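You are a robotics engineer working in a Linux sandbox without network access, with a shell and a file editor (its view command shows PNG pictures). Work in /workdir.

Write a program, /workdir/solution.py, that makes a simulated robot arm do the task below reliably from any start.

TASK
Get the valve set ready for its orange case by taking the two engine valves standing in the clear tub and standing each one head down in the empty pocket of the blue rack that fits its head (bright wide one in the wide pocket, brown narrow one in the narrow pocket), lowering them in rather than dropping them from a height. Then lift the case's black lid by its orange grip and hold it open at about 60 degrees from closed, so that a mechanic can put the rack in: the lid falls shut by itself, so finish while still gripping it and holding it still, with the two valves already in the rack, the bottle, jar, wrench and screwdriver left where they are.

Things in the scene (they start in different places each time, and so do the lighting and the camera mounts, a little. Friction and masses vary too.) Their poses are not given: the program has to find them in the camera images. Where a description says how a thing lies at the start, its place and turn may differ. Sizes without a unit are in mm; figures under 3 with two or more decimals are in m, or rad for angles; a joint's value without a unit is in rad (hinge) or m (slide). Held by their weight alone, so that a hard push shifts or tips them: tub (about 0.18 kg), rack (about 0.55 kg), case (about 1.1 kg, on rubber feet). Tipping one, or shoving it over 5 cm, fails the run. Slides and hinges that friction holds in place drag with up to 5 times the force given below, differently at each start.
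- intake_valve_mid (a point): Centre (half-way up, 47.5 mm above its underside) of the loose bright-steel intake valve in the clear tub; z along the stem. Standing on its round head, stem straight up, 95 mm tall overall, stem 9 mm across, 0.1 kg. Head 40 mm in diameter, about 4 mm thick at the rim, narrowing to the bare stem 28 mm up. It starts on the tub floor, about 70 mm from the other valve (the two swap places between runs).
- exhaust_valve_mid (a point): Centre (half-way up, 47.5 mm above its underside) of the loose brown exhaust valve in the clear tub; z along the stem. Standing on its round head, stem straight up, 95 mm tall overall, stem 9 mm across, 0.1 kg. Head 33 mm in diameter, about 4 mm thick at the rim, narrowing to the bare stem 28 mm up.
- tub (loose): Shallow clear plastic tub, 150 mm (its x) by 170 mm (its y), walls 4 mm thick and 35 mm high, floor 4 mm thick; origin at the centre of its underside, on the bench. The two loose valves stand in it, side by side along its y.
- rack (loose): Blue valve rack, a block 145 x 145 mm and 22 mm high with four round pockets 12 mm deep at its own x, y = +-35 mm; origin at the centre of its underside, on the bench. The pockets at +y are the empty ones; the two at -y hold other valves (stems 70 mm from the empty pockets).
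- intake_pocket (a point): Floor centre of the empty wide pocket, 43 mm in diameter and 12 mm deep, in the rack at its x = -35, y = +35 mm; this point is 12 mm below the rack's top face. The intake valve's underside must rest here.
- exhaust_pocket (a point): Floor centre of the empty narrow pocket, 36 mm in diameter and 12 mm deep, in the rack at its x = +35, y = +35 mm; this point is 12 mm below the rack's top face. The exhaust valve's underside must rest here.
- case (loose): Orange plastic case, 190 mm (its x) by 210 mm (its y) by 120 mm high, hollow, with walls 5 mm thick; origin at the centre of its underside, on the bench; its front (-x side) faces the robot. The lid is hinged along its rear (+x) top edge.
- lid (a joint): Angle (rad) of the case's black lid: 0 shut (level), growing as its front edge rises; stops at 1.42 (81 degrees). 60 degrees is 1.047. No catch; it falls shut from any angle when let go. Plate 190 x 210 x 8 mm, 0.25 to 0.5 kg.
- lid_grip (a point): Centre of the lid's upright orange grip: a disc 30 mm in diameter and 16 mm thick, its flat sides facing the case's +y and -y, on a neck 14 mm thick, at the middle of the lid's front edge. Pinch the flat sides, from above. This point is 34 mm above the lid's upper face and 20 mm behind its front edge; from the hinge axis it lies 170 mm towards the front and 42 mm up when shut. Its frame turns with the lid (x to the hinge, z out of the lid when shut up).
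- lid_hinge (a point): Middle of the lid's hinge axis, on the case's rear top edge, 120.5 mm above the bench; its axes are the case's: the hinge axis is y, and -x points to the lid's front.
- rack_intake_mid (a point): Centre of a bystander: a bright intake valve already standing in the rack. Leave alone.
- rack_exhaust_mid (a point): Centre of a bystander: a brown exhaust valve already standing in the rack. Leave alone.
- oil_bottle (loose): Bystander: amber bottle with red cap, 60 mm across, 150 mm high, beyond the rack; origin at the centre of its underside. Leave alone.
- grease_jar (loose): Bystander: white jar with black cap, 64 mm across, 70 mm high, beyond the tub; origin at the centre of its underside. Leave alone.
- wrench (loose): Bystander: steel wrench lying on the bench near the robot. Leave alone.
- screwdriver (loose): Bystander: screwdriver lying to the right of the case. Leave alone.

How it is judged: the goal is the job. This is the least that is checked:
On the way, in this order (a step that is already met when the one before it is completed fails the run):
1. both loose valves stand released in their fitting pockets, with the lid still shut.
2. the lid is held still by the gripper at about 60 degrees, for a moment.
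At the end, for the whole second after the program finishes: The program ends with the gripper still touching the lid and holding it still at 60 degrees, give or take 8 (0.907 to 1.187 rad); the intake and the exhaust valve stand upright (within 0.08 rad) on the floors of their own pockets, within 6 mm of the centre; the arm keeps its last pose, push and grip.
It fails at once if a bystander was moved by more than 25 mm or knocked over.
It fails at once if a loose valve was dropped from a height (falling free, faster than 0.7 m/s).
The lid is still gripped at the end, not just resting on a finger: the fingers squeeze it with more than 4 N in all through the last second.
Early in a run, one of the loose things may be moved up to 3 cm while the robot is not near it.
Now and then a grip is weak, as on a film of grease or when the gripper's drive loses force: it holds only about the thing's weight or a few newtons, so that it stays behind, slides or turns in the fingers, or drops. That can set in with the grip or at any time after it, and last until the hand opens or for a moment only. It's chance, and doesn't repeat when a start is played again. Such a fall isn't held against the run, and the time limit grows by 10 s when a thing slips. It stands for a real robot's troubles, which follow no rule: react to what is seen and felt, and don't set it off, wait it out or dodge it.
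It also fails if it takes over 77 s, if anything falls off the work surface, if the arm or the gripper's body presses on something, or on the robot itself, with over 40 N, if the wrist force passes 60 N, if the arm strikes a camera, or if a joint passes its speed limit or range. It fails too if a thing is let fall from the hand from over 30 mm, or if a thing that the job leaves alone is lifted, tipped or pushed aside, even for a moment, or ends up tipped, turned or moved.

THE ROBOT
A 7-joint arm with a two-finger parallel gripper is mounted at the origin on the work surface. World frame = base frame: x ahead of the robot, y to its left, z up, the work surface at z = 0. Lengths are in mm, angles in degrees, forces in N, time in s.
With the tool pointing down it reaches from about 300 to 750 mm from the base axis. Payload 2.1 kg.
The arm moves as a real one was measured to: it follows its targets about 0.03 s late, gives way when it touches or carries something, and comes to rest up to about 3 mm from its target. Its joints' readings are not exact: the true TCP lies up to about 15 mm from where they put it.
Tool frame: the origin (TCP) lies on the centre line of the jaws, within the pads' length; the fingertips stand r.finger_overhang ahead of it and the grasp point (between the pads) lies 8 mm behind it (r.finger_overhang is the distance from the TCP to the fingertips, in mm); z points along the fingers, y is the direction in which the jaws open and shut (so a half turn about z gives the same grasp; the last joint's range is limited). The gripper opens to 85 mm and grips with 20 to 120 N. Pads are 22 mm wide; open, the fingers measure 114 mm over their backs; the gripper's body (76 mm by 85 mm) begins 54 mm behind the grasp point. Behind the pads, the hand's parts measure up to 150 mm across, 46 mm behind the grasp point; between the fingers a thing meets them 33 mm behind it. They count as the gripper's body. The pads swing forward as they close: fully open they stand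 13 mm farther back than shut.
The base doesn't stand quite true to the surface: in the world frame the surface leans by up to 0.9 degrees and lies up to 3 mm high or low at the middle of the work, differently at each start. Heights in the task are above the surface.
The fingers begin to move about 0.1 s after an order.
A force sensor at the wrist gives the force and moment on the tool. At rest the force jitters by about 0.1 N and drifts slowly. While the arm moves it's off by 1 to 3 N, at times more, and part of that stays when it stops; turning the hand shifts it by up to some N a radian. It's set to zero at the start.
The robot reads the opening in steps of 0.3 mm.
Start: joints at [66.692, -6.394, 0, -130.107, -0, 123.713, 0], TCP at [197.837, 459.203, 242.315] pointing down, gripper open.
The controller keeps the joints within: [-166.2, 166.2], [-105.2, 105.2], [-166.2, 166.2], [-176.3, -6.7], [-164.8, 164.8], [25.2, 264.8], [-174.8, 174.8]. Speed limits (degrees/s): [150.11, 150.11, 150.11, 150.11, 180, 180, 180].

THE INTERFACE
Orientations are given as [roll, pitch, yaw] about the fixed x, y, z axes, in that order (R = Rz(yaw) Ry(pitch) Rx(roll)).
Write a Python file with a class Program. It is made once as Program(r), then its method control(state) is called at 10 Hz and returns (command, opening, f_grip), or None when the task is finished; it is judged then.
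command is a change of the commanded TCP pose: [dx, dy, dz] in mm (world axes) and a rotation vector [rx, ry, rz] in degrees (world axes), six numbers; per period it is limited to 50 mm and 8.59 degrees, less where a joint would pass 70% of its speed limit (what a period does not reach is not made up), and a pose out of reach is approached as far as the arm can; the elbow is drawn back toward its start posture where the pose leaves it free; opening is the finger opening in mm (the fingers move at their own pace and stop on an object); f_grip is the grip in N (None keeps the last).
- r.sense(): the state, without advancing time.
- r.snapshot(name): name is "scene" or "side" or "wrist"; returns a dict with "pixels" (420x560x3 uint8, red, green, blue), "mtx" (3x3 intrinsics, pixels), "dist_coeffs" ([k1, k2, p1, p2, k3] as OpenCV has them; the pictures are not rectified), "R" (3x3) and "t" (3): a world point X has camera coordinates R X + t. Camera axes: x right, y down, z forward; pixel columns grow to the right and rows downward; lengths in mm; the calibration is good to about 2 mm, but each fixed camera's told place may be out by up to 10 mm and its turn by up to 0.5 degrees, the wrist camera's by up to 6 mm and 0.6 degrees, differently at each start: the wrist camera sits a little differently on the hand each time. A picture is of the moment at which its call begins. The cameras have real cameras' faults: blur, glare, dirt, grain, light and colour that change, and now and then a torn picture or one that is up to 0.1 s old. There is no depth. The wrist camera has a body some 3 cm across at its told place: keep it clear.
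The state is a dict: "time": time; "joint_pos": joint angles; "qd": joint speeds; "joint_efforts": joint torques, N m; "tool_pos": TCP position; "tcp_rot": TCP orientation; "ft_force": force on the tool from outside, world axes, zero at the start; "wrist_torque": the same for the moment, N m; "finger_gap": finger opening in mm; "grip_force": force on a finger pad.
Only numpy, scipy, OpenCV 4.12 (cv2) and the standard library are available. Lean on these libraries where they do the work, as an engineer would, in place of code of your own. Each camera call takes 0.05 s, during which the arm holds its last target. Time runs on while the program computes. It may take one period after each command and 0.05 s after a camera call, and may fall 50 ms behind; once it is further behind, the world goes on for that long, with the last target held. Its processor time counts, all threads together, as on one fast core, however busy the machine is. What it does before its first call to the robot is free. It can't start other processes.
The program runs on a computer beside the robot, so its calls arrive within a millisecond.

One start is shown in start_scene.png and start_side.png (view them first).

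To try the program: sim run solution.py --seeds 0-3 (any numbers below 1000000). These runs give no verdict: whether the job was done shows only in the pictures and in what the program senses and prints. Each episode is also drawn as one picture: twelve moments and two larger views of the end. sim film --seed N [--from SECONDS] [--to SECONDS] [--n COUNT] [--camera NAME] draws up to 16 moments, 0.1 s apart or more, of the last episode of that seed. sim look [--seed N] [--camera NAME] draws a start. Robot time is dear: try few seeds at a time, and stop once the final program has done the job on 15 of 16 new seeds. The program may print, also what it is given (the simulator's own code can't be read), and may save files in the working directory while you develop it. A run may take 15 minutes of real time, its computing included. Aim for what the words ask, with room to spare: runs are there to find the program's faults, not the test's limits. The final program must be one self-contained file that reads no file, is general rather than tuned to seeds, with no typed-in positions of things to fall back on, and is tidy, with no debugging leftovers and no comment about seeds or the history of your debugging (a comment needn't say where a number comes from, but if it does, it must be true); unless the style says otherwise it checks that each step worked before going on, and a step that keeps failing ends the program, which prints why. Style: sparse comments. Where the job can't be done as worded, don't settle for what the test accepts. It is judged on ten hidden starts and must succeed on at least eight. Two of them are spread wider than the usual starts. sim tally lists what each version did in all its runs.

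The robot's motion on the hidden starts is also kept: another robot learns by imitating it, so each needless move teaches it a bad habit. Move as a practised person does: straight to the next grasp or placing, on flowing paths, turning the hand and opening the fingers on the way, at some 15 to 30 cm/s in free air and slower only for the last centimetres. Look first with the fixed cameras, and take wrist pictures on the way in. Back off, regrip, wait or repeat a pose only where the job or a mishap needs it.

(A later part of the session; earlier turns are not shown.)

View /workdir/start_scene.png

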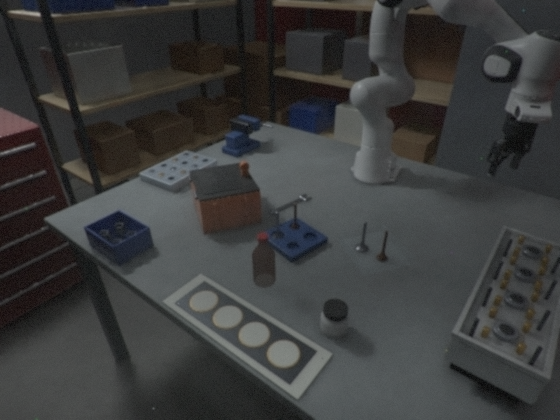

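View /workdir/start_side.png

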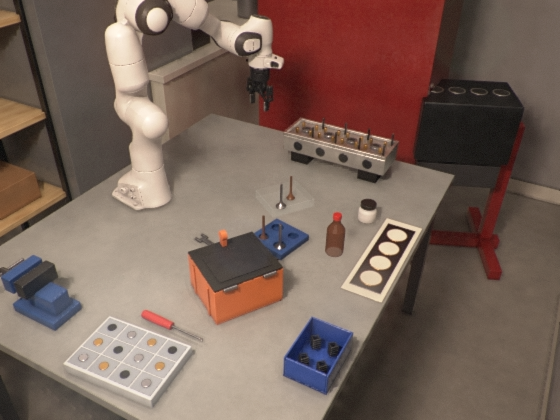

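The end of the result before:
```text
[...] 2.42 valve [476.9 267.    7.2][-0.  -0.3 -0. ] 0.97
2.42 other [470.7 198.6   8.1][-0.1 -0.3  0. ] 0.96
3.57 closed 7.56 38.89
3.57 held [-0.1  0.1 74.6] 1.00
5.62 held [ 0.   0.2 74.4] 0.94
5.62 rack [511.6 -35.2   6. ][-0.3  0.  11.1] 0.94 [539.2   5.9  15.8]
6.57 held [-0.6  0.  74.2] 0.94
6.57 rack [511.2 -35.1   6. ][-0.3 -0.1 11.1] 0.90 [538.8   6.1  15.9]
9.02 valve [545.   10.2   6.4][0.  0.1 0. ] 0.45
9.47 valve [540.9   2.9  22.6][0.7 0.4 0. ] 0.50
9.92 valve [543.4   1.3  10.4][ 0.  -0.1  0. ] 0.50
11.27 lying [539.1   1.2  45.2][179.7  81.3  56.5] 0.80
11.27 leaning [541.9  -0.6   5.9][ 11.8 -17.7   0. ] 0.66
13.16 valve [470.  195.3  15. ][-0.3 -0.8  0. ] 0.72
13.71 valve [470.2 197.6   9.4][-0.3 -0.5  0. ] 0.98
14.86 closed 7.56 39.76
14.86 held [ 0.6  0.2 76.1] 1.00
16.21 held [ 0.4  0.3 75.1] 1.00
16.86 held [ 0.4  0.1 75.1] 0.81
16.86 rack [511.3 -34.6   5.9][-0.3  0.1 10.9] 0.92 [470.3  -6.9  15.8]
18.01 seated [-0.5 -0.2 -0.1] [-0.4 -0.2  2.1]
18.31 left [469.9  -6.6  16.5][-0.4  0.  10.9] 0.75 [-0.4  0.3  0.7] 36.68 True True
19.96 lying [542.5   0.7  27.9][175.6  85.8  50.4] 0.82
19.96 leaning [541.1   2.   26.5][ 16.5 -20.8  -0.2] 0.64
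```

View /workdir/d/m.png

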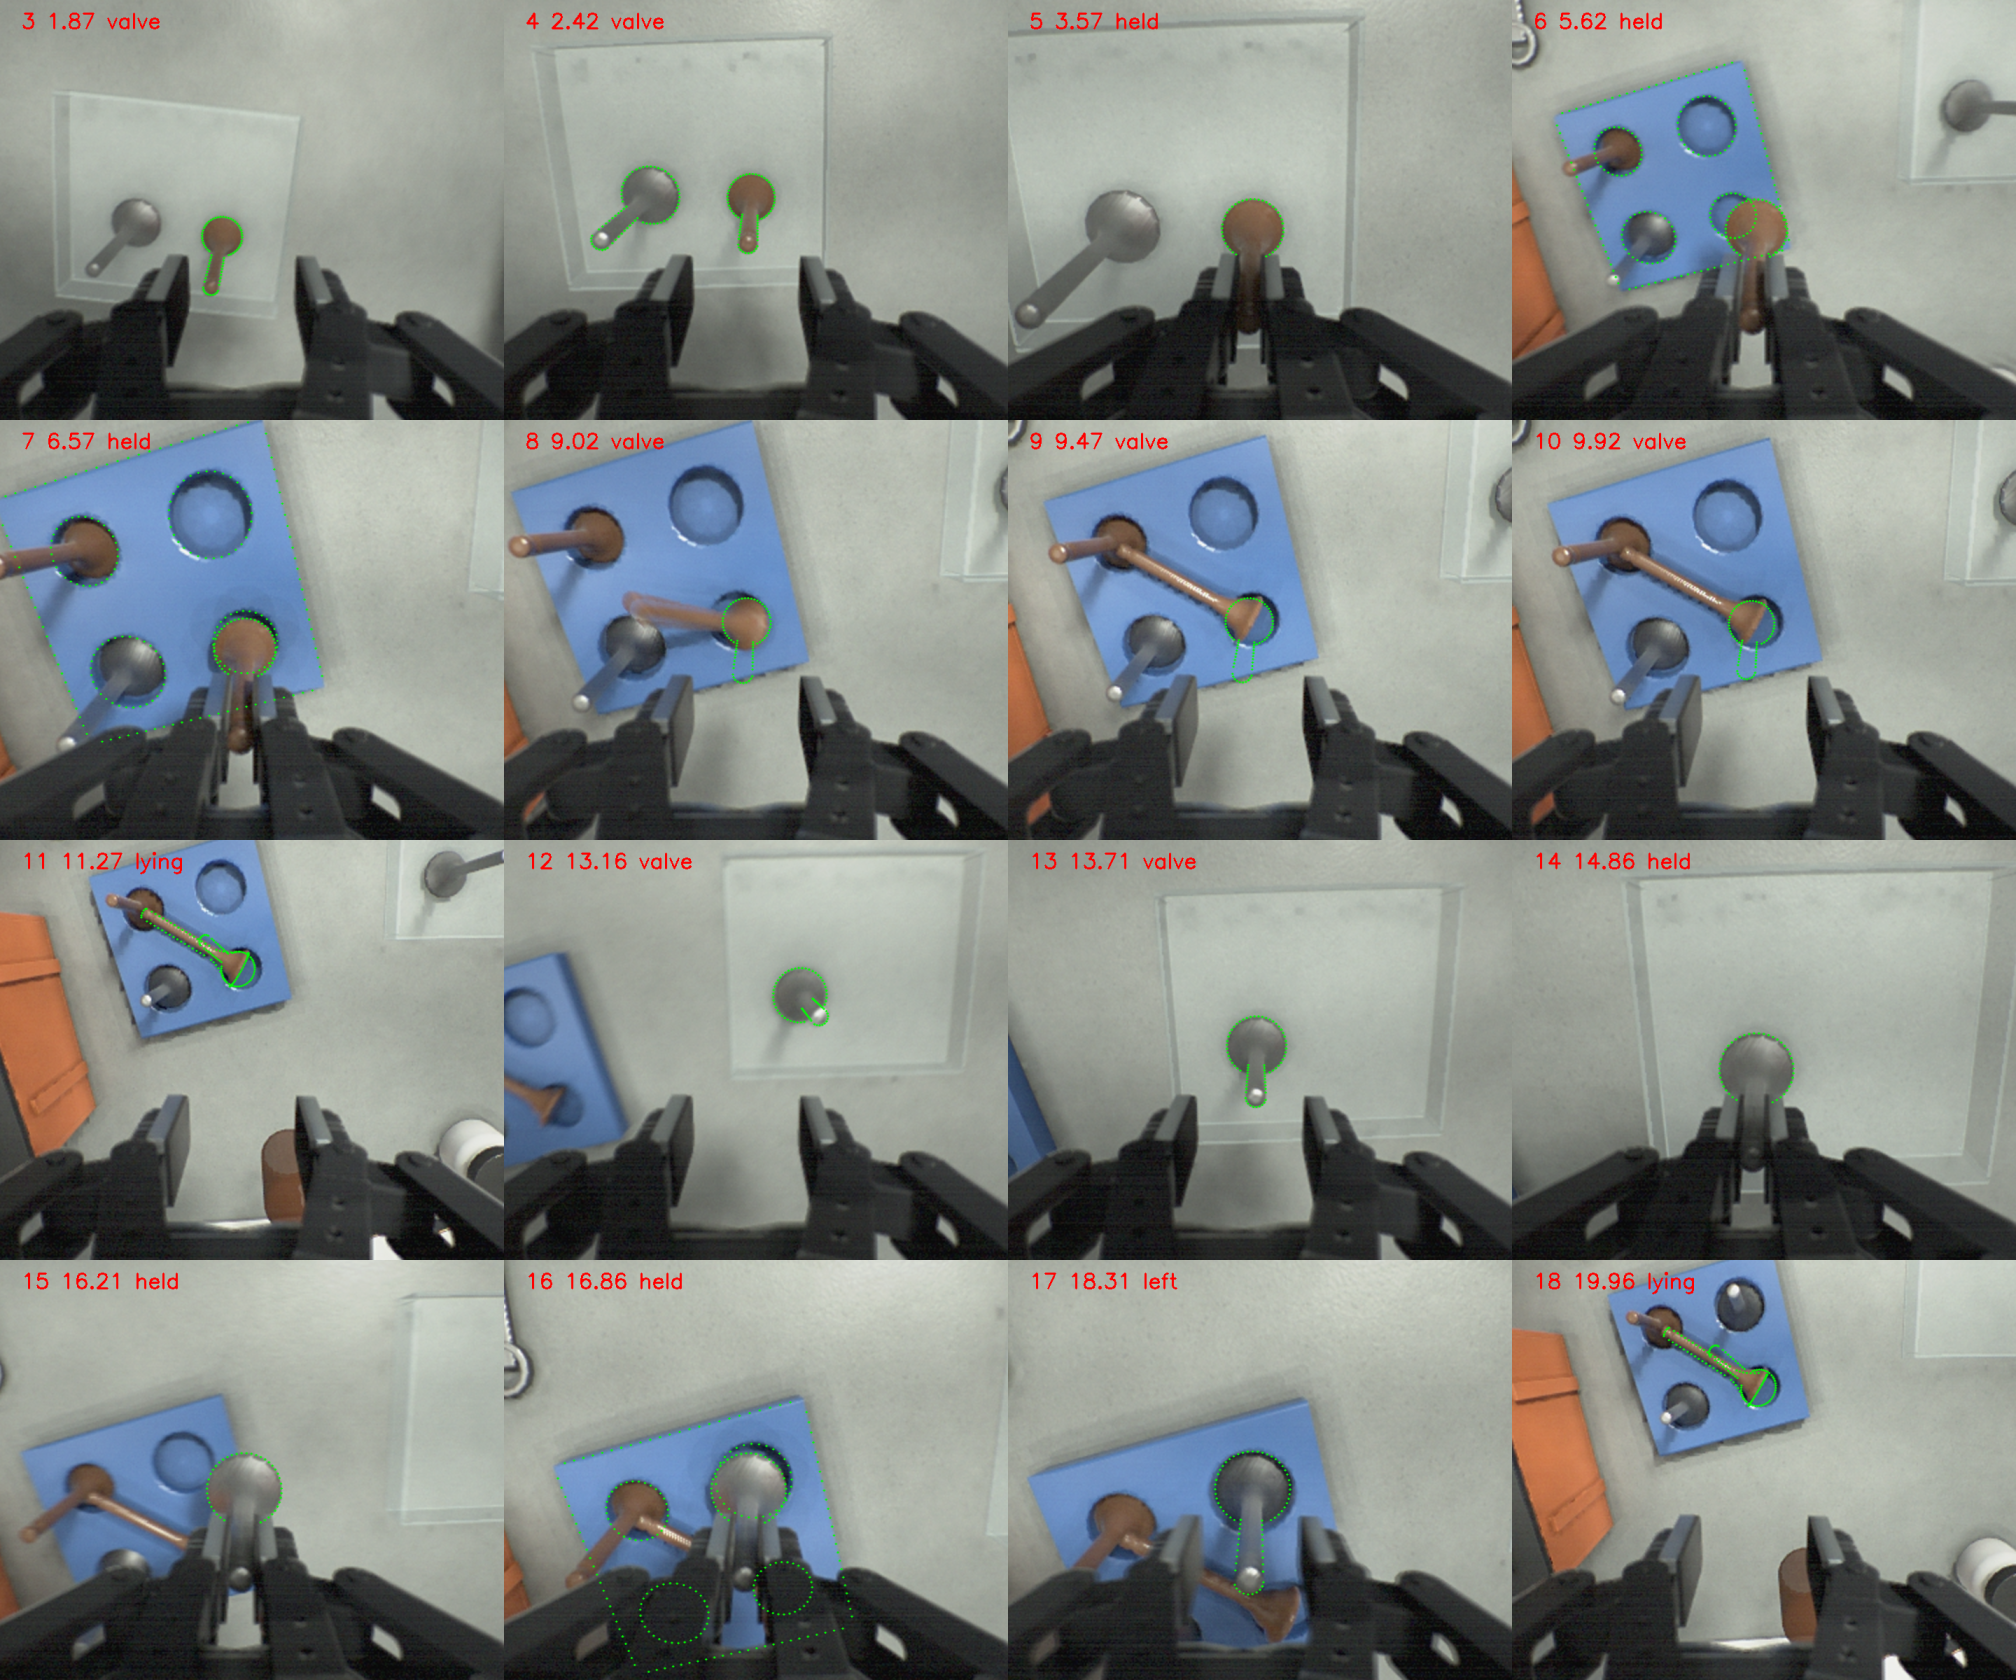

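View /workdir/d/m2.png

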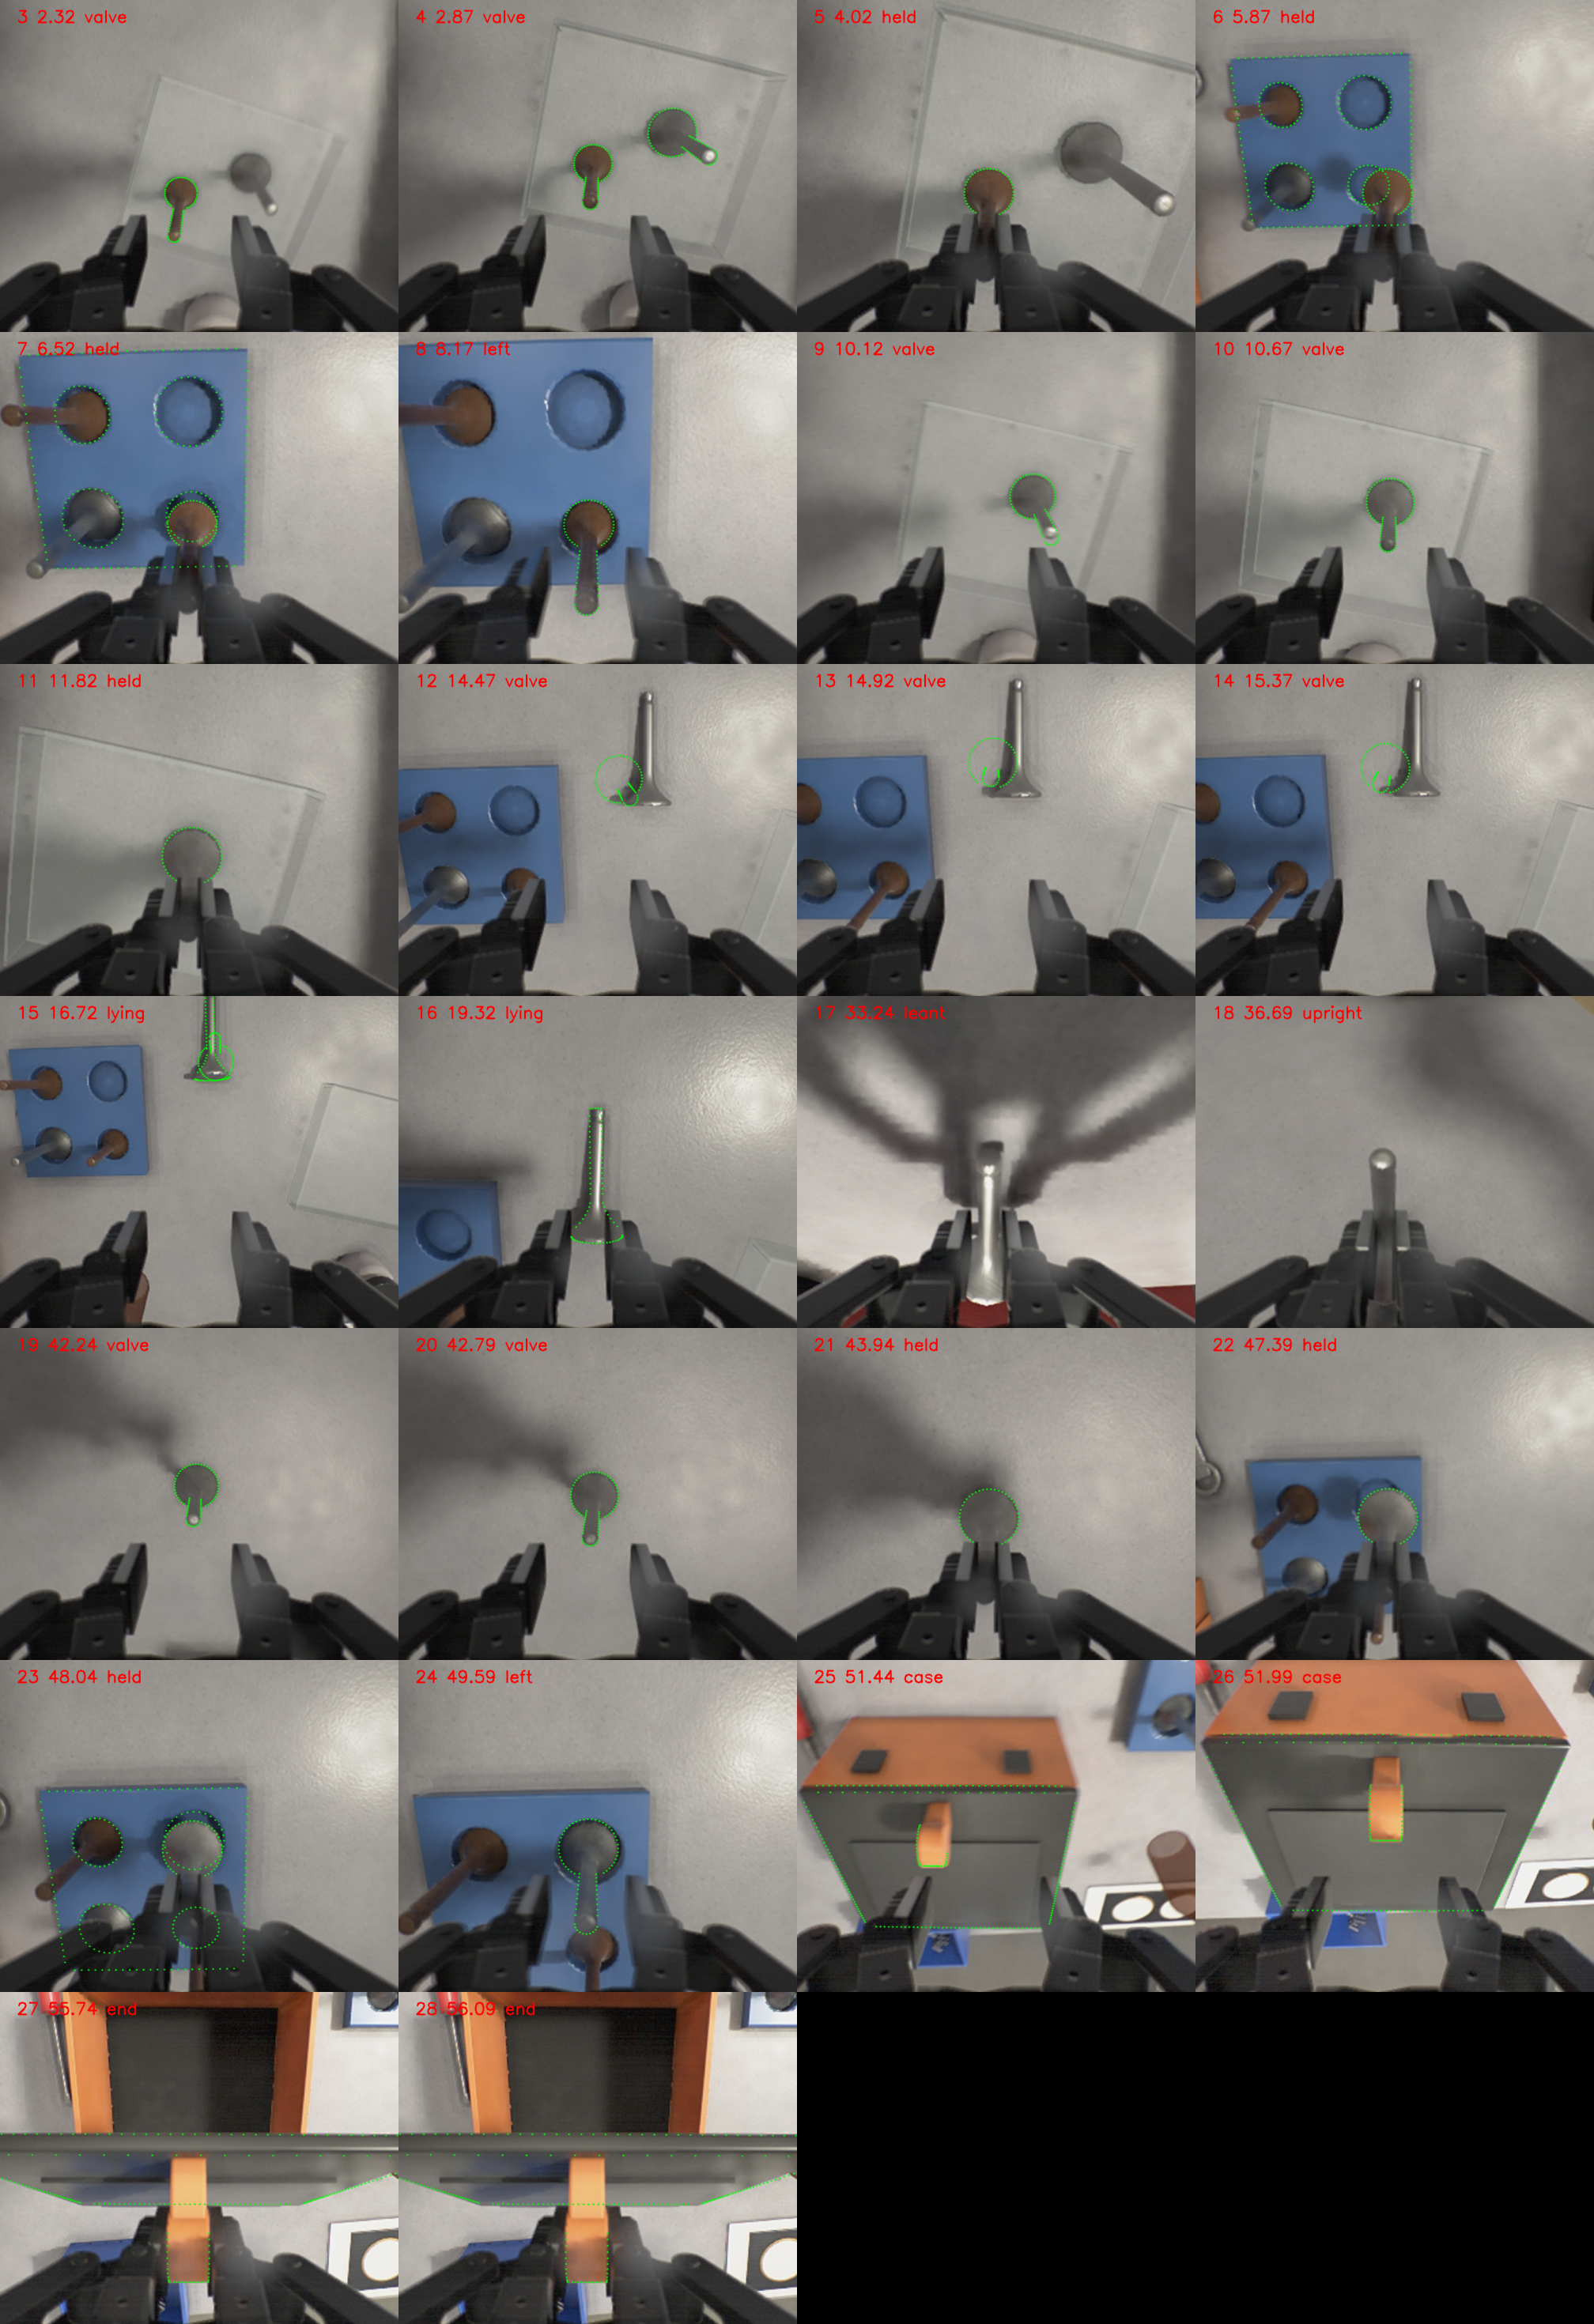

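```bash
cd /workdir && cat vis.py
```

```bash
cd /workdir && cat task.py; cat dbg.py
```

```text
"""Stand two engine valves in their rack, then hold the case's lid open at 60 degrees."""
import copy
from collections import namedtuple
from functools import partial

import cv2
import numpy as np
from scipy.spatial.transform import Rotation

cv2.setNumThreads(1)

Valve = namedtuple("Valve", "name radius pocket brown")
EXHAUST = Valve("exhaust", 16.5, np.array([35.0, 35.0, 10.0]), True)
INTAKE = Valve("intake", 20.0, np.array([-35.0, 35.0, 10.0]), False)
VALVE_LENGTH, STEM_RADIUS, TUB_FLOOR = 95.0, 4.5, 4.0
NECK_HEIGHT, FLARE = 28.0, 1.8
RIM_SHORTFALL = 0.42  # a head's outline looks this much smaller than its radius
RACK_HALF, RACK_TOP, POCKET_DEPTH = 72.5, 22.0, 12.0
POCKETS = [(35, 35, 18.0), (-35, 35, 21.5), (-35, -35, 18.0), (35, -35, 21.5)]
CASE_X, CASE_Y, CASE_TOP, LID_TOP = 95.0, 105.0, 120.0, 128.5
GRIP, HINGE = np.array([-75.0, 0.0, 162.5]), np.array([95.0, 0.0, 120.5])
GRIP_RADIUS, GRIP_THICKNESS = 15.0, 16.0
BOTTLE_HEIGHT = 150.0
REACH = (280.0, 780.0)
BROWN, BLUE = 0.13, -0.35  # log of red over blue, the bench being 0
COLOUR_AXES = np.array([[0.41, 0, -0.41], [-0.24, 0.48, -0.24]])
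UP = np.array([0.0, 0.0, 1.0])


# ---------------------------------------------------------------- geometry

def euler(angles):
    return Rotation.from_euler("xyz", angles, degrees=True).as_matrix()


def unit(v):
    return v / np.maximum(np.linalg.norm(v, axis=-1, keepdims=True), 1e-9)


class Pose:
    def __init__(self, p, R=None):
        self.p = np.array(p, float)
        self.R = np.eye(3) if R is None else R

    def world(self, points):
        return np.asarray(points, float) @ self.R.T + self.p

    def local(self, points):
        return (np.asarray(points, float) - self.p) @ self.R

    def inverse(self):
        return Pose(-self.p @ self.R, self.R.T)

    def __matmul__(self, other):
        return Pose(self.world(other.p), self.R @ other.R)

    @property
    def yaw(self):
        return np.degrees(np.arctan2(self.R[1, 0], self.R[0, 0]))


def tool_pose(state):
    return Pose(state["tool_pos"], euler(state["tcp_rot"]))


def camera_pose(picture):
    return Pose(picture["t"], np.array(picture["R"])).inverse()


def lid_pose(case, angle):
    """The case's frame as it turns with the lid."""
    return case @ Pose(HINGE, euler([0, angle, 0])) @ Pose(-HINGE)


def box(x, y, z0, z1, centre=(0, 0)):
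    return np.array([[centre[0] + a, centre[1] + b, c] for a in (-x, x) for b in (-y, y) for c in (z0, z1)], float)


def line(a, b, n):
    """Rows of [point, tangent] along a segment."""
    a, b = np.array(a, float), np.array(b, float)
    return np.hstack([np.linspace(a, b, n), np.tile(unit(b - a), (n, 1))])


def ring(centre, radius, n):
    a = np.arange(n) * 2 * np.pi / n
    out = np.c_[np.cos(a), np.sin(a), 0 * a]
    return np.hstack([np.array(centre, float) + radius * out, np.cross(UP, out)])


def tip_reach(gap):
    """How far the fingertips stand ahead of the TCP."""
    return np.interp(gap, [0, 20, 40, 50, 60, 70, 85], [11, 10.7, 9.1, 7.6, 5.7, 3.1, -2])


# ---------------------------------------------------------------- pictures

class View:
    """A picture with its camera. A wrist picture also knows where the hand hides the scene."""

    def __init__(self, picture, tool=None, gap=None, mount=None):
        self.K, self.k = np.array(picture["mtx"]), np.array(picture["dist_coeffs"])
        self.camera, self.tool, self.gap = camera_pose(picture), tool, gap
        self.image = picture["pixels"].astype(np.float32)
        self.clear = np.ones(self.image.shape[:2], np.float32)
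        if tool is None:
            bench = self.sample(self.image, self.project(bench_grid(25).reshape(-1, 3)))
        else:
            bench = self.image[:230:6, ::6].reshape(-1, 3)
            if mount is not None:
                self.camera = tool @ mount.inverse() @ tool.inverse() @ self.camera
                self.hide_hand()
        self.image *= 128 / np.maximum(np.median(bench, axis=0), 8)
        self.log = cv2.log(cv2.GaussianBlur(self.image, (0, 0), 0.8) + 12)
        self.warmth = self.log[..., 0] - self.log[..., 2]
        colour = cv2.GaussianBlur(cv2.transform(self.image, COLOUR_AXES), (0, 0), 1.0)
        self.image = np.dstack([cv2.transform(self.image, np.full((1, 3), 1 / 3)), colour])
        patch = cv2.blur(self.image[:230, :, 0], (1, 4))
        self.contrast = max(4.0, 5.5 * float(np.median(np.abs(patch[::3, 2:] - patch[::3, :-2]))))

    def hide_hand(self):
        half, tip = self.gap / 2, tip_reach(self.gap)
        for side in (-1, 1):
            pad = box(12, 5, tip - 38, tip + 1, (0, side * (half + 4)))
            back = box(9, 8, tip - 45, tip - 9, (0, side * (half + 10)))
            link = [[-20, side * (half - 1), tip - 38], [-14, side * (half + 34), tip - 38],
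                    [-14, side * 70, -64], [-14, side * 70, -90], [-20, side * 3, -85], [15, side * 60, -90]]
            for part in (pad, back, link, box(18, 40, -100, -55)):
                self.hide(self.tool.world(part))

    def hide(self, points):
        hull = cv2.convexHull(np.clip(self.project(points), -3000, 3000).astype(np.int32))
        cv2.fillConvexPoly(self.clear, hull, 0)

    def project(self, points):
        q = self.camera.local(points)
        xy = q[..., :2] / np.maximum(q[..., 2:], 1)
        r2 = np.minimum((xy ** 2).sum(-1, keepdims=True), 2.5)
        return xy * (1 + r2 * (self.k[0] + r2 * self.k[1])) * self.K[[0, 1], [0, 1]] + self.K[:2, 2]

    def onto(self, points, z):
        """Carry points along their lines of sight to the plane at height z."""
        eye = self.camera.p
        return eye + (points - eye) * (z - eye[2]) / (points[..., 2:] - eye[2])

    @staticmethod
    def sample(image, uv, border=cv2.BORDER_REPLICATE):
        flat = uv.ndim == 2
        out = cv2.remap(image, (uv[None] if flat else uv).astype(np.float32), None, cv2.INTER_LINEAR,
                        borderMode=border)
        return out[0] if flat else out

    def visible(self, uv):
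        return self.sample(self.clear, uv, cv2.BORDER_CONSTANT) > 0.99


def plane_grid(centre, half, step, z):
    a = np.arange(-round(half / step), round(half / step) + 1) * step
    x, y = np.meshgrid(centre[0] + a, centre[1] + a)
    return np.dstack([x, y, np.full(x.shape, z)])


def bench_grid(step, z=0.0):
    """The part of the bench in front of the arm."""
    x, y = np.meshgrid(np.arange(REACH[0], REACH[1], step), np.arange(-500.0, 500.0, step))
    return np.dstack([x, y, np.full(x.shape, z)])


def peak(score):
    return np.unravel_index(np.argmax(score), score.shape)


# ---------------------------------------------------------------- coarse search by colour

Look = namedtuple("Look", "hue plane size parts")
RACK_LOOK = Look(-1, RACK_TOP, 150, [
    (box(92, 92, -5, 27), -1), (box(RACK_HALF, RACK_HALF, 0, RACK_TOP), 1),
    (ring((-35, -35, 18), 15, 8)[:, :3], -3), (ring((35, -35, 18), 18, 8)[:, :3], -3)])
CASE_LOOK = Look(1, LID_TOP, 330, [
    (box(115, 125, -10, 140), -1), (box(CASE_X, CASE_Y, 0, CASE_TOP), 1),
    (box(CASE_X, CASE_Y, CASE_TOP, LID_TOP), -1), (box(13, 8, LID_TOP + 5, GRIP[2] + 13, GRIP), 6)])
LID_LOOK = Look(1, GRIP[2], 160, [
    (box(1, 70, CASE_TOP - 20, CASE_TOP, (1 - CASE_X, 0)), 1), (box(25, 70, CASE_TOP, LID_TOP, (25 - CASE_X, 0)), -1),
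    (box(25, 25, LID_TOP, GRIP[2], (30 - CASE_X, 0)), -2), (box(12, 8, LID_TOP + 5, GRIP[2] + 10, GRIP), 6)])


def colour_map(view, look, grid):
    """+1 where the thing's colour shows on the grid, -1 where it doesn't, 0 where the view is blocked."""
    uv = view.project(grid)
    hue, seen = look.hue * view.sample(view.warmth, uv), view.visible(uv)
    level = max(0.45 * np.percentile(hue * seen, 98.5), 0.12)
    return (np.clip(3 * (hue / level - 1), -1, 1) * seen).astype(np.float32)


def colour_blob(views, look):
    """Middle of the largest patch of the thing's colour within reach."""
    grid = bench_grid(8, look.plane / 2)
    seen = sum(np.maximum(colour_map(view, look, grid), 0) for view in views)
    seen *= np.hypot(grid[..., 0], grid[..., 1]) < REACH[1]
    return grid[peak(cv2.GaussianBlur(seen, (0, 0), 7))] * [1, 1, 0]


def match_colour(views, look, centre, span, yaws, step):
    """Slide the thing's painted shape over top views of the bench; returns a pose and a score up to 1."""
    n = round(look.size / step)
    grid = plane_grid(centre, (n + round(span / step)) * step, step, centre[2] + look.plane)
    maps = [colour_map(view, look, grid) for view in views]
    best = (-np.inf, None)
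    for yaw in yaws:
        pose, score, area = Pose(centre, euler([0, 0, yaw])), 0, 0
        for view, seen in zip(views, maps):
            shape = np.zeros((2 * n + 1, 2 * n + 1), np.float32)
            for points, value in look.parts:
                flat = (view.onto(pose.world(points), grid[0, 0, 2])[:, :2] - centre[:2]) / step + n
                cv2.fillConvexPoly(shape, cv2.convexHull((flat * 16).astype(np.int32)), value, shift=4)
            score = score + cv2.matchTemplate(seen, shape, cv2.TM_CCORR)
            area += np.abs(shape).sum()
        i, j = peak(score)
        if score[i, j] / area > best[0]:
            best = (score[i, j] / area, Pose([*grid[i + n, j + n, :2], centre[2]], pose.R))
    return best[1], best[0]


def spot_brown_valve(views, avoid):
    """Where both fixed cameras see a thin, dark, warm upright line."""
    grid = bench_grid(4)
    total, scores = 0, []
    for view in views:
        kernel = np.ones((1, 9), np.uint8)
        dark = cv2.morphologyEx(cv2.blur(view.log[..., 2], (1, 3)), cv2.MORPH_BLACKHAT, kernel)
        warm = cv2.morphologyEx(cv2.blur(view.warmth, (1, 3)), cv2.MORPH_TOPHAT, kernel)
        ridge = np.sqrt(np.minimum(dark, 0.6) * np.minimum(warm, 0.3))
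        along = np.sort([view.sample(ridge, view.project(grid + z * UP)) for z in np.linspace(20, 90, 8)], axis=0)
        head = view.sample(view.warmth, view.project(grid + 10 * UP))
        scores.append(along[:6].mean(0) * np.clip(0.4 + head / 0.5, 0.2, 1))
        total = total + np.sqrt(cv2.dilate(scores[-1], np.ones((7, 7), np.uint8)))
    free = np.hypot(grid[..., 0], grid[..., 1]) < REACH[1]
    for pose, half in avoid:
        free &= np.abs(pose.local(grid)[..., :2]).max(-1) > half
    total = cv2.GaussianBlur(total * free, (0, 0), 2)
    at = peak(total)
    return grid[at] + TUB_FLOOR * UP, total[at]


# ---------------------------------------------------------------- fine fit to edges

def box_outline(eye, x, y, low, high, n):
    """A box's silhouette from above: the lower edge of the faces that show, the upper edge of the others."""
    corners = np.array([[x, -y], [x, y], [-x, y], [-x, -y]])
    rows = []
    for a, b in zip(corners, np.roll(corners, -1, 0)):
        middle = (a + b) / 2
        z = low if (eye[:2] - middle) @ middle > 0 else high
        rows.append(line([*(0.95 * a + 0.05 * b), z], [*(0.05 * a + 0.95 * b), z], n))
    return np.vstack(rows)


def rack_edges(eye):
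    face = box_outline(eye, RACK_HALF, RACK_HALF, RACK_TOP, RACK_TOP, 24)
    return np.vstack([face] + [ring((x, y, RACK_TOP), r, 32) for x, y, r in POCKETS])


def grip_outline(eye):
    rim = ring((0, 0, 0), GRIP_RADIUS, 40)[:, [0, 2, 1, 3, 5, 4]]
    sight = eye - GRIP
    facing = ((sight - rim[:, :3]) * rim[:, :3]).sum(1) > 0
    rows = []
    for side in (-1, 1):
        flat_shows = side * sight[1] > GRIP_THICKNESS / 2
        rows.append(rim[(facing != flat_shows) & (rim[:, 2] > -6)] + [*GRIP + [0, side * GRIP_THICKNESS / 2, 0], 0, 0, 0])
    bearing = np.arctan2(sight[2], sight[0])
    spread = np.arccos(GRIP_RADIUS / np.hypot(sight[0], sight[2]))
    far = GRIP + GRIP_RADIUS * np.array([np.cos(bearing - spread), 0, np.sin(bearing - spread)])
    return np.vstack(rows + [line(far - [0, 6, 0], far + [0, 6, 0], 12)])


def case_edges(eye):
    front = line([-CASE_X, -90, LID_TOP], [-CASE_X, 90, LID_TOP], 20)
    return np.vstack([box_outline(eye, CASE_X, CASE_Y, CASE_TOP, LID_TOP, 40), front, grip_outline(eye)])


def head_outline(valve, eye):
    rim = ring((0, 0, 0), valve.radius - RIM_SHORTFALL, 48)
    facing = unit(rim[:, :3]) @ unit(eye * [1, 1, 0])
    rim[:, 2] = np.where(((eye - rim[:, :3]) * rim[:, :3]).sum(1) > 0, 1.0, 3.0)
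    return rim[facing > -0.9]


def valve_outline(valve, eye):
    toward = unit(eye * [1, 1, 0] + [1e-3, 0, 0])
    across = STEM_RADIUS * np.cross(UP, toward)
    cap = ring((0, 0, VALVE_LENGTH - 0.5), STEM_RADIUS, 20)
    rows = [head_outline(valve, eye), cap[cap[:, :3] @ toward < 0]]
    return np.vstack(rows + [line(s * across + 45 * UP, s * across + 88 * UP, 10) for s in (-1, 1)])


def finger_outline(gap):
    tip, rows = tip_reach(gap), []
    for side in (-1, 1):
        inner, outer = side * gap / 2, side * (gap / 2 + 7.3)
        rows += [line([-8, inner, tip], [8, inner, tip], 10),
                 line([11, inner, tip - 3], [11, inner, tip - 16], 10),
                 line([-11, inner + 1.5 * side, tip], [-11, outer - 1.5 * side, tip], 10),
                 line([-11, outer, tip - 2], [-11, outer, tip - 10], 5)]
    return np.vstack(rows)


def edge_frames(view, pose, rows):
    points = pose.world(rows[:, :3])
    uv = view.project(points)
    along = unit(view.project(points + 0.1 * rows[:, 3:] @ pose.R.T) - uv)
    return points, uv, along, along[:, ::-1] * [1, -1]


def fit_edges(view, outline, pose, slack, reaches, shown=0.35):
    """Move a pose until its outline lies on the picture's edges.

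    slack is the expected error of the pose (mm and degrees, world axes).
    Returns the pose and its support: the share of the visible outline that found an edge,
    less if a smaller part than shown is visible.
    """
    slack = np.array(slack, float) * np.repeat([1, np.pi / 180], 3)
    moved, support = np.zeros(6), 0.0
    for reach in reaches:
        points, uv, along, normal = edge_frames(view, pose, outline(pose.local(view.camera.p)))
        keep = view.visible(uv + reach * normal) & view.visible(uv - reach * normal)
        if keep.sum() < 15:
            return pose, 0.0
        points, uv, along, normal = points[keep], uv[keep], along[keep], normal[keep]
        offsets = np.arange(-reach - 1.25, reach + 1.3, 0.25)
        scan = uv[:, None] + offsets[:, None] * normal[:, None]
        profile = sum(view.sample(view.image, scan + s * along[:, None]) for s in (-2, -1, 0, 1, 2)) / 5
        slope = np.sqrt(((profile[:, 6:] - profile[:, :-6]) ** 2).sum(2))
        offsets = offsets[3:-3]
        crest = (slope[:, 1:-1] >= slope[:, 2:]) & (slope[:, 1:-1] > slope[:, :-2])
        merit = crest * slope[:, 1:-1] * np.exp(-0.5 * (offsets[1:-1] / reach) ** 2)
        at, rows = merit.argmax(1) + 1, np.arange(len(uv))
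        a, b, c = (slope[rows, at + i] for i in (-1, 0, 1))
        error = offsets[at] + 0.125 * np.clip((c - a) / np.maximum(2 * b - a - c, 1e-6), -1, 1)
        strength = np.clip(b / view.contrast - 0.5, 0, 1) * (merit.max(1) > 0)
        motions = list(np.eye(3)) + [np.cross(axis, points - pose.p) for axis in np.eye(3)]
        J = np.stack([((view.project(points + 1e-3 * m) - uv) * normal).sum(1) * 1e3 for m in motions], 1) * slack
        x = np.zeros(6)
        for scale in np.geomspace(reach, 0.3 * reach, 5):
            w = strength / (1 + ((error - J @ x) / scale) ** 2) ** 2
            x = np.linalg.solve(J.T @ (J * w[:, None]) + np.eye(6), J.T @ (w * error) - moved)
        moved += x
        pose = Pose(pose.p + x[:3] * slack[:3], Rotation.from_rotvec(x[3:] * slack[3:]).as_matrix() @ pose.R)
        support = np.mean(strength * (np.abs(error - J @ x) < 1)) * min(keep.mean() / shown, 1)
    return pose, support


def fit_at_depths(view, outline, pose, anchor, spread, slack, reaches, shown=0.35):
    """The best of fits started at a few places along the line of sight to the anchor point."""
    at, best = pose.world(anchor), (pose, 0.0)
    for rise in (0, spread, -spread) if spread else (0,):
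        start = Pose(pose.p + view.onto(at, at[2] + rise) - at, pose.R)
        best = max(best, fit_edges(view, outline, start, slack, reaches, shown), key=lambda fit: fit[1])
        if best[1] > 0.9:
            break
    return best


def edge_field(image, contrast):
    """Edge directions with their angles doubled, so that dark-to-light and light-to-dark count alike."""
    gx, gy = (cv2.Sobel(image, cv2.CV_32F, *d, scale=1 / 8) for d in ((1, 0), (0, 1)))
    xx, yy, xy = ((a * b).sum(2) for a, b in ((gx, gx), (gy, gy), (gx, gy)))
    norm = xx + yy + contrast ** 2
    return (xx - yy) / norm, 2 * xy / norm


def edge_agreement(view, field, uv, normal):
    nx, ny = normal[..., 0], normal[..., 1]
    return view.sample(field[0], uv) * (nx * nx - ny * ny) + view.sample(field[1], uv) * 2 * nx * ny


def find_mount(view):
    """Pose of the fingers in the tool frame as the told wrist camera sees them."""
    rows = finger_outline(view.gap)
    points, uv, _, normal = edge_frames(view, view.tool, rows)
    field = edge_field(cv2.GaussianBlur(view.image, (0, 0), 1.2), 3.0)
    shifts = np.mgrid[-9:9.1:0.75, -9:9.1:0.75, -7.5:7.6:1.5].reshape(3, -1).T @ view.tool.R.T
    score = edge_agreement(view, field, view.project(points[::2] + shifts[:, None]), normal[::2]).mean(1)
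    return fit_mount(view, Pose(view.tool.p + shifts[score.argmax()], view.tool.R))


def fit_mount(view, start):
    rows = finger_outline(view.gap)
    bare = copy.copy(view)
    bare.clear = np.ones_like(view.clear)
    pose, support = fit_edges(bare, lambda eye: rows, start, [3, 3, 3, 0.1, 0.1, 0.4], (3, 2, 2))
    return view.tool.inverse() @ pose, support


def find_heads(view, valve, centre, span, count, by_colour=True):
    """Likeliest places for a round head of this size and colour on the level of centre."""
    grid = plane_grid(centre, span + 25, 1.0, centre[2] + 2)
    uv = view.project(grid)
    seen = view.visible(uv).astype(np.float32)
    cos2, sin2 = edge_field(cv2.GaussianBlur(view.sample(view.image, uv), (0, 0), 1.0), 3.0)
    y, x = np.mgrid[-25:26, -25:26]
    band = np.exp(-0.5 * (np.hypot(x, y) - valve.radius) ** 2)
    angle = 2 * np.arctan2(y, x)
    score = (cv2.filter2D(cos2 * seen, -1, band * np.cos(angle))
             + cv2.filter2D(sin2 * seen, -1, band * np.sin(angle))) / band.sum()
    if by_colour:
        warmth = cv2.blur(view.sample(view.warmth, uv), (19, 19))
        score *= ((warmth > BROWN) == valve.brown) & (warmth > BLUE)
    score, grid = score[25:-25, 25:-25], grid[25:-25, 25:-25]
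    heads = []
    for _ in range(count):
        at = peak(score)
        if score[at] > 0.15:
            heads.append(grid[at] - 2 * UP)
        score[np.linalg.norm(grid - grid[at], axis=2) < 10] = 0
    return heads


def likely_heads(view, valve, centre, span, allowed, count):
    return [head for head in find_heads(view, valve, centre, span, count + 3) if allowed(Pose(head))][:count]


def find_valve(view, valve, centre, span, allowed):
    """Pose and support of an upright valve near centre."""
    best = (None, 0.0)
    for head in likely_heads(view, valve, centre, span, allowed, 3):
        fit = fit_at_depths(view, partial(valve_outline, valve), Pose(head), 0 * UP, 12,
                            [6, 6, 6, 1, 1, 0], (4, 2, 2), 0.7)
        if fit[1] > best[1] and allowed(fit[0]):
            best = fit
        if best[1] > 0.75:
            break
    return best


def fit_head(view, valve, head, depth_slack):
    """Fit a head alone; the rim of an empty pocket, being blue inside, gets no support."""
    pose, support = fit_edges(view, partial(head_outline, valve), Pose(head), [3, 3, depth_slack, 0, 0, 0], (2, 2, 1.5))
    face = view.sample(view.warmth, view.project(pose.world(ring(3 * UP, valve.radius - 4, 24)[:, :3])))
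    return pose.p, support * min(1.0, 1.2 - np.mean(face < BLUE))


def find_slid_head(view, valve, head):
    """Best fit to a head that has moved in the fingers from where it was."""
    starts = [p for sink in (0, 10, 20) for p in find_heads(view, valve, head - sink * UP, 30, 2, False)]
    return max([fit_head(view, valve, p, 3) for p in starts], key=lambda fit: fit[1], default=(head, 0.0))


def tip_shows(view, pose):
    """Whether the round end of a stem shows where a valve standing at pose has it."""
    tip = ring((0, 0, 0), STEM_RADIUS - 0.3, 32)
    start = pose.world(VALVE_LENGTH * UP)
    fit, support = fit_edges(view, lambda eye: tip, Pose(start), [2, 2, 1, 0, 0, 0], (6, 4, 3, 2))
    return support > 0.55 and np.linalg.norm(fit.p - start) < 5


def find_rack(view, guess, span):
    if not span:
        return fit_edges(view, rack_edges, guess, [2, 2, 2, 0.4, 0.4, 0.2], (3, 2, 1.5))
    pose, _ = match_colour([view], RACK_LOOK, guess.p, span, guess.yaw + np.arange(-12, 13, 4), 3)
    return fit_at_depths(view, rack_edges, pose, RACK_TOP * UP, 10, [5, 5, 5, 0.7, 0.7, 3], (6, 3, 2, 1.5))


def find_case(view, guess, span):
    pose = guess
    for reach, step in ((span, 4), (12, 3)) if span else ():
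        pose, _ = match_colour([view], LID_LOOK, pose.p, reach, pose.yaw + np.arange(-6, 7, 3), step)
    fits = [fit_at_depths(view, case_edges, pose, GRIP, 8, [6, 6, 6, 0.5, 0.5, 3], reaches)
            for reaches in ((8, 4, 2, 2), (3, 3, 2, 2))]
    return max(fits, key=lambda fit: fit[1])


def orange_step(view, inside, outside):
    """1 where the inside points show orange and the outside points don't."""
    shares = [np.clip(view.sample(view.warmth, view.project(p)) / 0.4, 0, 1).mean(-1) for p in (inside, outside)]
    return shares[0] - shares[1]


def find_open_case(view, case):
    """The case's pose, allowing for a slide along its depth, from its orange front edge."""
    slides = np.arange(-15.0, 50.0)
    edge = box_outline(case.local(view.camera.p), CASE_X, CASE_Y, 0, CASE_TOP, 20)[40:60, :3]
    inside, outside = (case.world(edge + (slides[:, None, None] + d) * [1, 0, 0]) for d in (2.5, -2.5))
    score = orange_step(view, inside, outside) * view.visible(view.project(outside)).mean(-1)
    return case @ Pose([slides[score.argmax()], 0, 0]) if score.max() > 0.5 else case


def find_lid_angle(view, case):
    """Angle of the raised lid, from the far end of its grip and from its front edge, and a score up to 1."""
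    angles = np.arange(35, 75, 0.25)
    front = line([-CASE_X, -80, CASE_TOP + 2], [-CASE_X, 80, CASE_TOP + 2], 24)
    field = edge_field(cv2.GaussianBlur(view.image, (0, 0), 1.5), 3.0)
    inside, outside, edge = [], [], []
    for angle in angles:
        lid = lid_pose(case, angle)
        centre = lid.world(GRIP)
        across = unit(np.cross(centre - view.camera.p, lid.R[:, 1]))
        across *= np.sign(across @ lid.R[:, 2])
        inside.append(centre + np.outer([-5, 3, 8, 11, 12.5, 13.5, 14.5], across))
        outside.append(centre + np.outer([15.5, 16.5, 18, 20], across))
        _, uv, _, normal = edge_frames(view, lid, front)
        edge.append(edge_agreement(view, field, uv, normal).mean())
    score = 0.75 * orange_step(view, np.array(inside), np.array(outside)) + 0.25 * np.array(edge)
    return angles[score > score.max() - 0.03].mean(), score.max()


# ---------------------------------------------------------------- a valve that has fallen

def side_outline(valve, eye):
    """Silhouette of a valve seen from the side."""
    toward = unit(eye * [1, 1, 0])
    across = np.cross(UP, toward)
    heights = np.array([7.0, 10, 13, 16, 19, 22, 25])
    radii = STEM_RADIUS + (valve.radius - STEM_RADIUS) * ((NECK_HEIGHT - heights) / (NECK_HEIGHT - 3)) ** FLARE
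    rows = []
    for side in (-across, across):
        flare = radii[:, None] * side + heights[:, None] * UP
        rows += [np.hstack([flare, unit(np.gradient(flare, axis=0))]),
                 line(STEM_RADIUS * side + 32 * UP, STEM_RADIUS * side + 90 * UP, 16)]
    for z, radius, n, way in ((0, valve.radius - RIM_SHORTFALL, 48, -1), (VALVE_LENGTH, STEM_RADIUS, 12, 1)):
        rim = ring(z * UP, radius, n)
        rows.append(rim[(rim[:, :3] @ toward) * np.sign(way * (eye[2] - z)) < 0])
    return np.vstack(rows)


def resting_slope(valve):
    return np.degrees(np.arcsin((valve.radius - STEM_RADIUS) / VALVE_LENGTH))


def lying_pose(valve, middle, heading, slope=0.0):
    """A valve on its side with its stem along heading; slope is added to the one it has on a level surface."""
    R = euler([0, 90 + resting_slope(valve) + slope, heading])
    return Pose(middle - R[:, 2] * VALVE_LENGTH / 2, R)


def stem_marks(view, valve, points, across):
    """1 where points look like the middle of this valve's stem: brown, or a highlight with darker steel on both sides."""
    if valve.brown:
        return np.clip(view.sample(view.warmth, view.project(points)) / BROWN - 0.5, 0, 1)
    light = np.array([view.sample(view.image, view.project(points + d * across))[..., 0] for d in np.linspace(-4.5, 4.5, 7)])
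    return np.clip((light[2:5].max(0) - np.maximum(light[:2].min(0), light[5:].min(0))) / 25, 0, 1)


def fit_lying(view, valve, pose, bench):
    """Fit a lying valve; a fit without the stem's marks, or one that sinks into the bench, counts for less."""
    pose, support = fit_at_depths(view, partial(side_outline, valve), pose, 45 * UP, 12,
                                  [4, 4, 5, 4, 4, 3], (3, 3, 2, 2), 0.7)
    lowest = min(pose.p[2] - 0.95 * valve.radius, pose.world(VALVE_LENGTH * UP)[2] - STEM_RADIUS)
    stem = pose.world(np.outer(np.linspace(30, 88, 12), UP))
    marks = stem_marks(view, valve, stem, unit(np.cross(pose.R[:, 2], view.camera.p - stem[6]))).mean()
    return pose, 0.65 * support + 0.35 * marks - 0.02 * max(bench - 6 - lowest, 0)


def likeliest_lying(fits):
    return max(fits, key=lambda fit: fit[1] - 0.2 * abs(fit[0].R[2, 2] + 0.15))


def refit_lying(view, valve, pose, bench):
    across = unit(np.cross(pose.R[:, 2], UP))
    starts = [Pose(pose.p + aside * across, euler([0, 0, turn]) @ pose.R) for turn in (0, -3, 3) for aside in (0, -3, 3)]
    return likeliest_lying([fit_lying(view, valve, start, bench) for start in starts])


def find_lying(view, valve, centre, span):
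    """Pose and support of a valve lying near centre, which is on the bench."""
    step, n = 1.5, 42
    middle = centre + 14 * UP
    grid = plane_grid(middle, span + n * step, step, middle[2])
    uv = view.project(grid)
    top, seen = cv2.GaussianBlur(view.sample(view.image, uv), (0, 0), 0.8), view.visible(uv)
    if valve.brown:
        marks = stem_marks(view, valve, grid, None)
    else:
        marks = np.clip(cv2.morphologyEx(top[..., 0], cv2.MORPH_TOPHAT, np.ones((5, 5), np.uint8)) / 25, 0, 1)
    maps = [np.float32(layer * seen) for layer in (*edge_field(top, 3.0), marks)]
    candidates = []
    for heading in range(0, 360, 4):
        pose = lying_pose(valve, middle, heading)
        rows = side_outline(valve, pose.local(middle + 300 * UP))
        along = rows[:, 3:] @ pose.R.T
        angle = 2 * np.arctan2(along[:, 0], -along[:, 1])
        layers = [(rows[:, :3], np.cos(angle)), (rows[:, :3], np.sin(angle)), (np.outer(np.linspace(30, 88, 20), UP), 0.35)]
        score = 0
        for layer, (points, weights) in zip(maps, layers):
            at = np.round((pose.world(points) - middle)[:, :2] / step).astype(int) + n
            shape = np.zeros((2 * n + 1, 2 * n + 1), np.float32)
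            np.add.at(shape, (at[:, 1], at[:, 0]), weights / len(at))
            score = score + cv2.matchTemplate(layer, shape, cv2.TM_CCORR)
        i, j = peak(score)
        candidates.append((score[i, j], heading, grid[i + n, j + n]))
    fits = [fit_lying(view, valve, lying_pose(valve, at, heading, slope), centre[2])
            for _, heading, at in sorted(candidates, key=lambda c: -c[0])[:6] for slope in (0, -22, 15)]
    return refit_lying(view, valve, likeliest_lying(fits)[0], centre[2])


def find_leaning(view, valve, centre, span, allowed):
    """Pose and support of a valve whose head is caught on an edge."""
    field = edge_field(cv2.GaussianBlur(view.image, (0, 0), 1.2), 3.0)
    best = (None, 0.0)
    for head in likely_heads(view, valve, centre, span, allowed, 2):
        poses = [Pose(head, euler([a, b, 0])) for a in range(-32, 33, 4) for b in range(-32, 33, 4)]
        scores = []
        for pose in poses:
            _, uv, _, normal = edge_frames(view, pose, valve_outline(valve, pose.local(view.camera.p)))
            scores.append(edge_agreement(view, field, uv, normal).mean())
        fit = fit_at_depths(view, partial(valve_outline, valve), poses[np.argmax(scores)], 0 * UP, 10,
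                            [5, 5, 5, 4, 4, 0], (4, 2, 2), 0.9)
        if fit[1] > best[1] and allowed(fit[0]):
            best = fit
    return best


def find_bottle(view, centre):
    """Points of the bottle's red cap, if it stands near centre."""
    grid = plane_grid(centre, 140, 5, centre[2] + BOTTLE_HEIGHT)
    red, green, blue = view.sample(view.log, view.project(grid)).transpose(2, 0, 1)
    cap = ((red - green > 0.35) & (green - blue < 0.12)).astype(np.uint8)
    return grid[cv2.erode(cap, np.ones((3, 3), np.uint8)) > 0]
```

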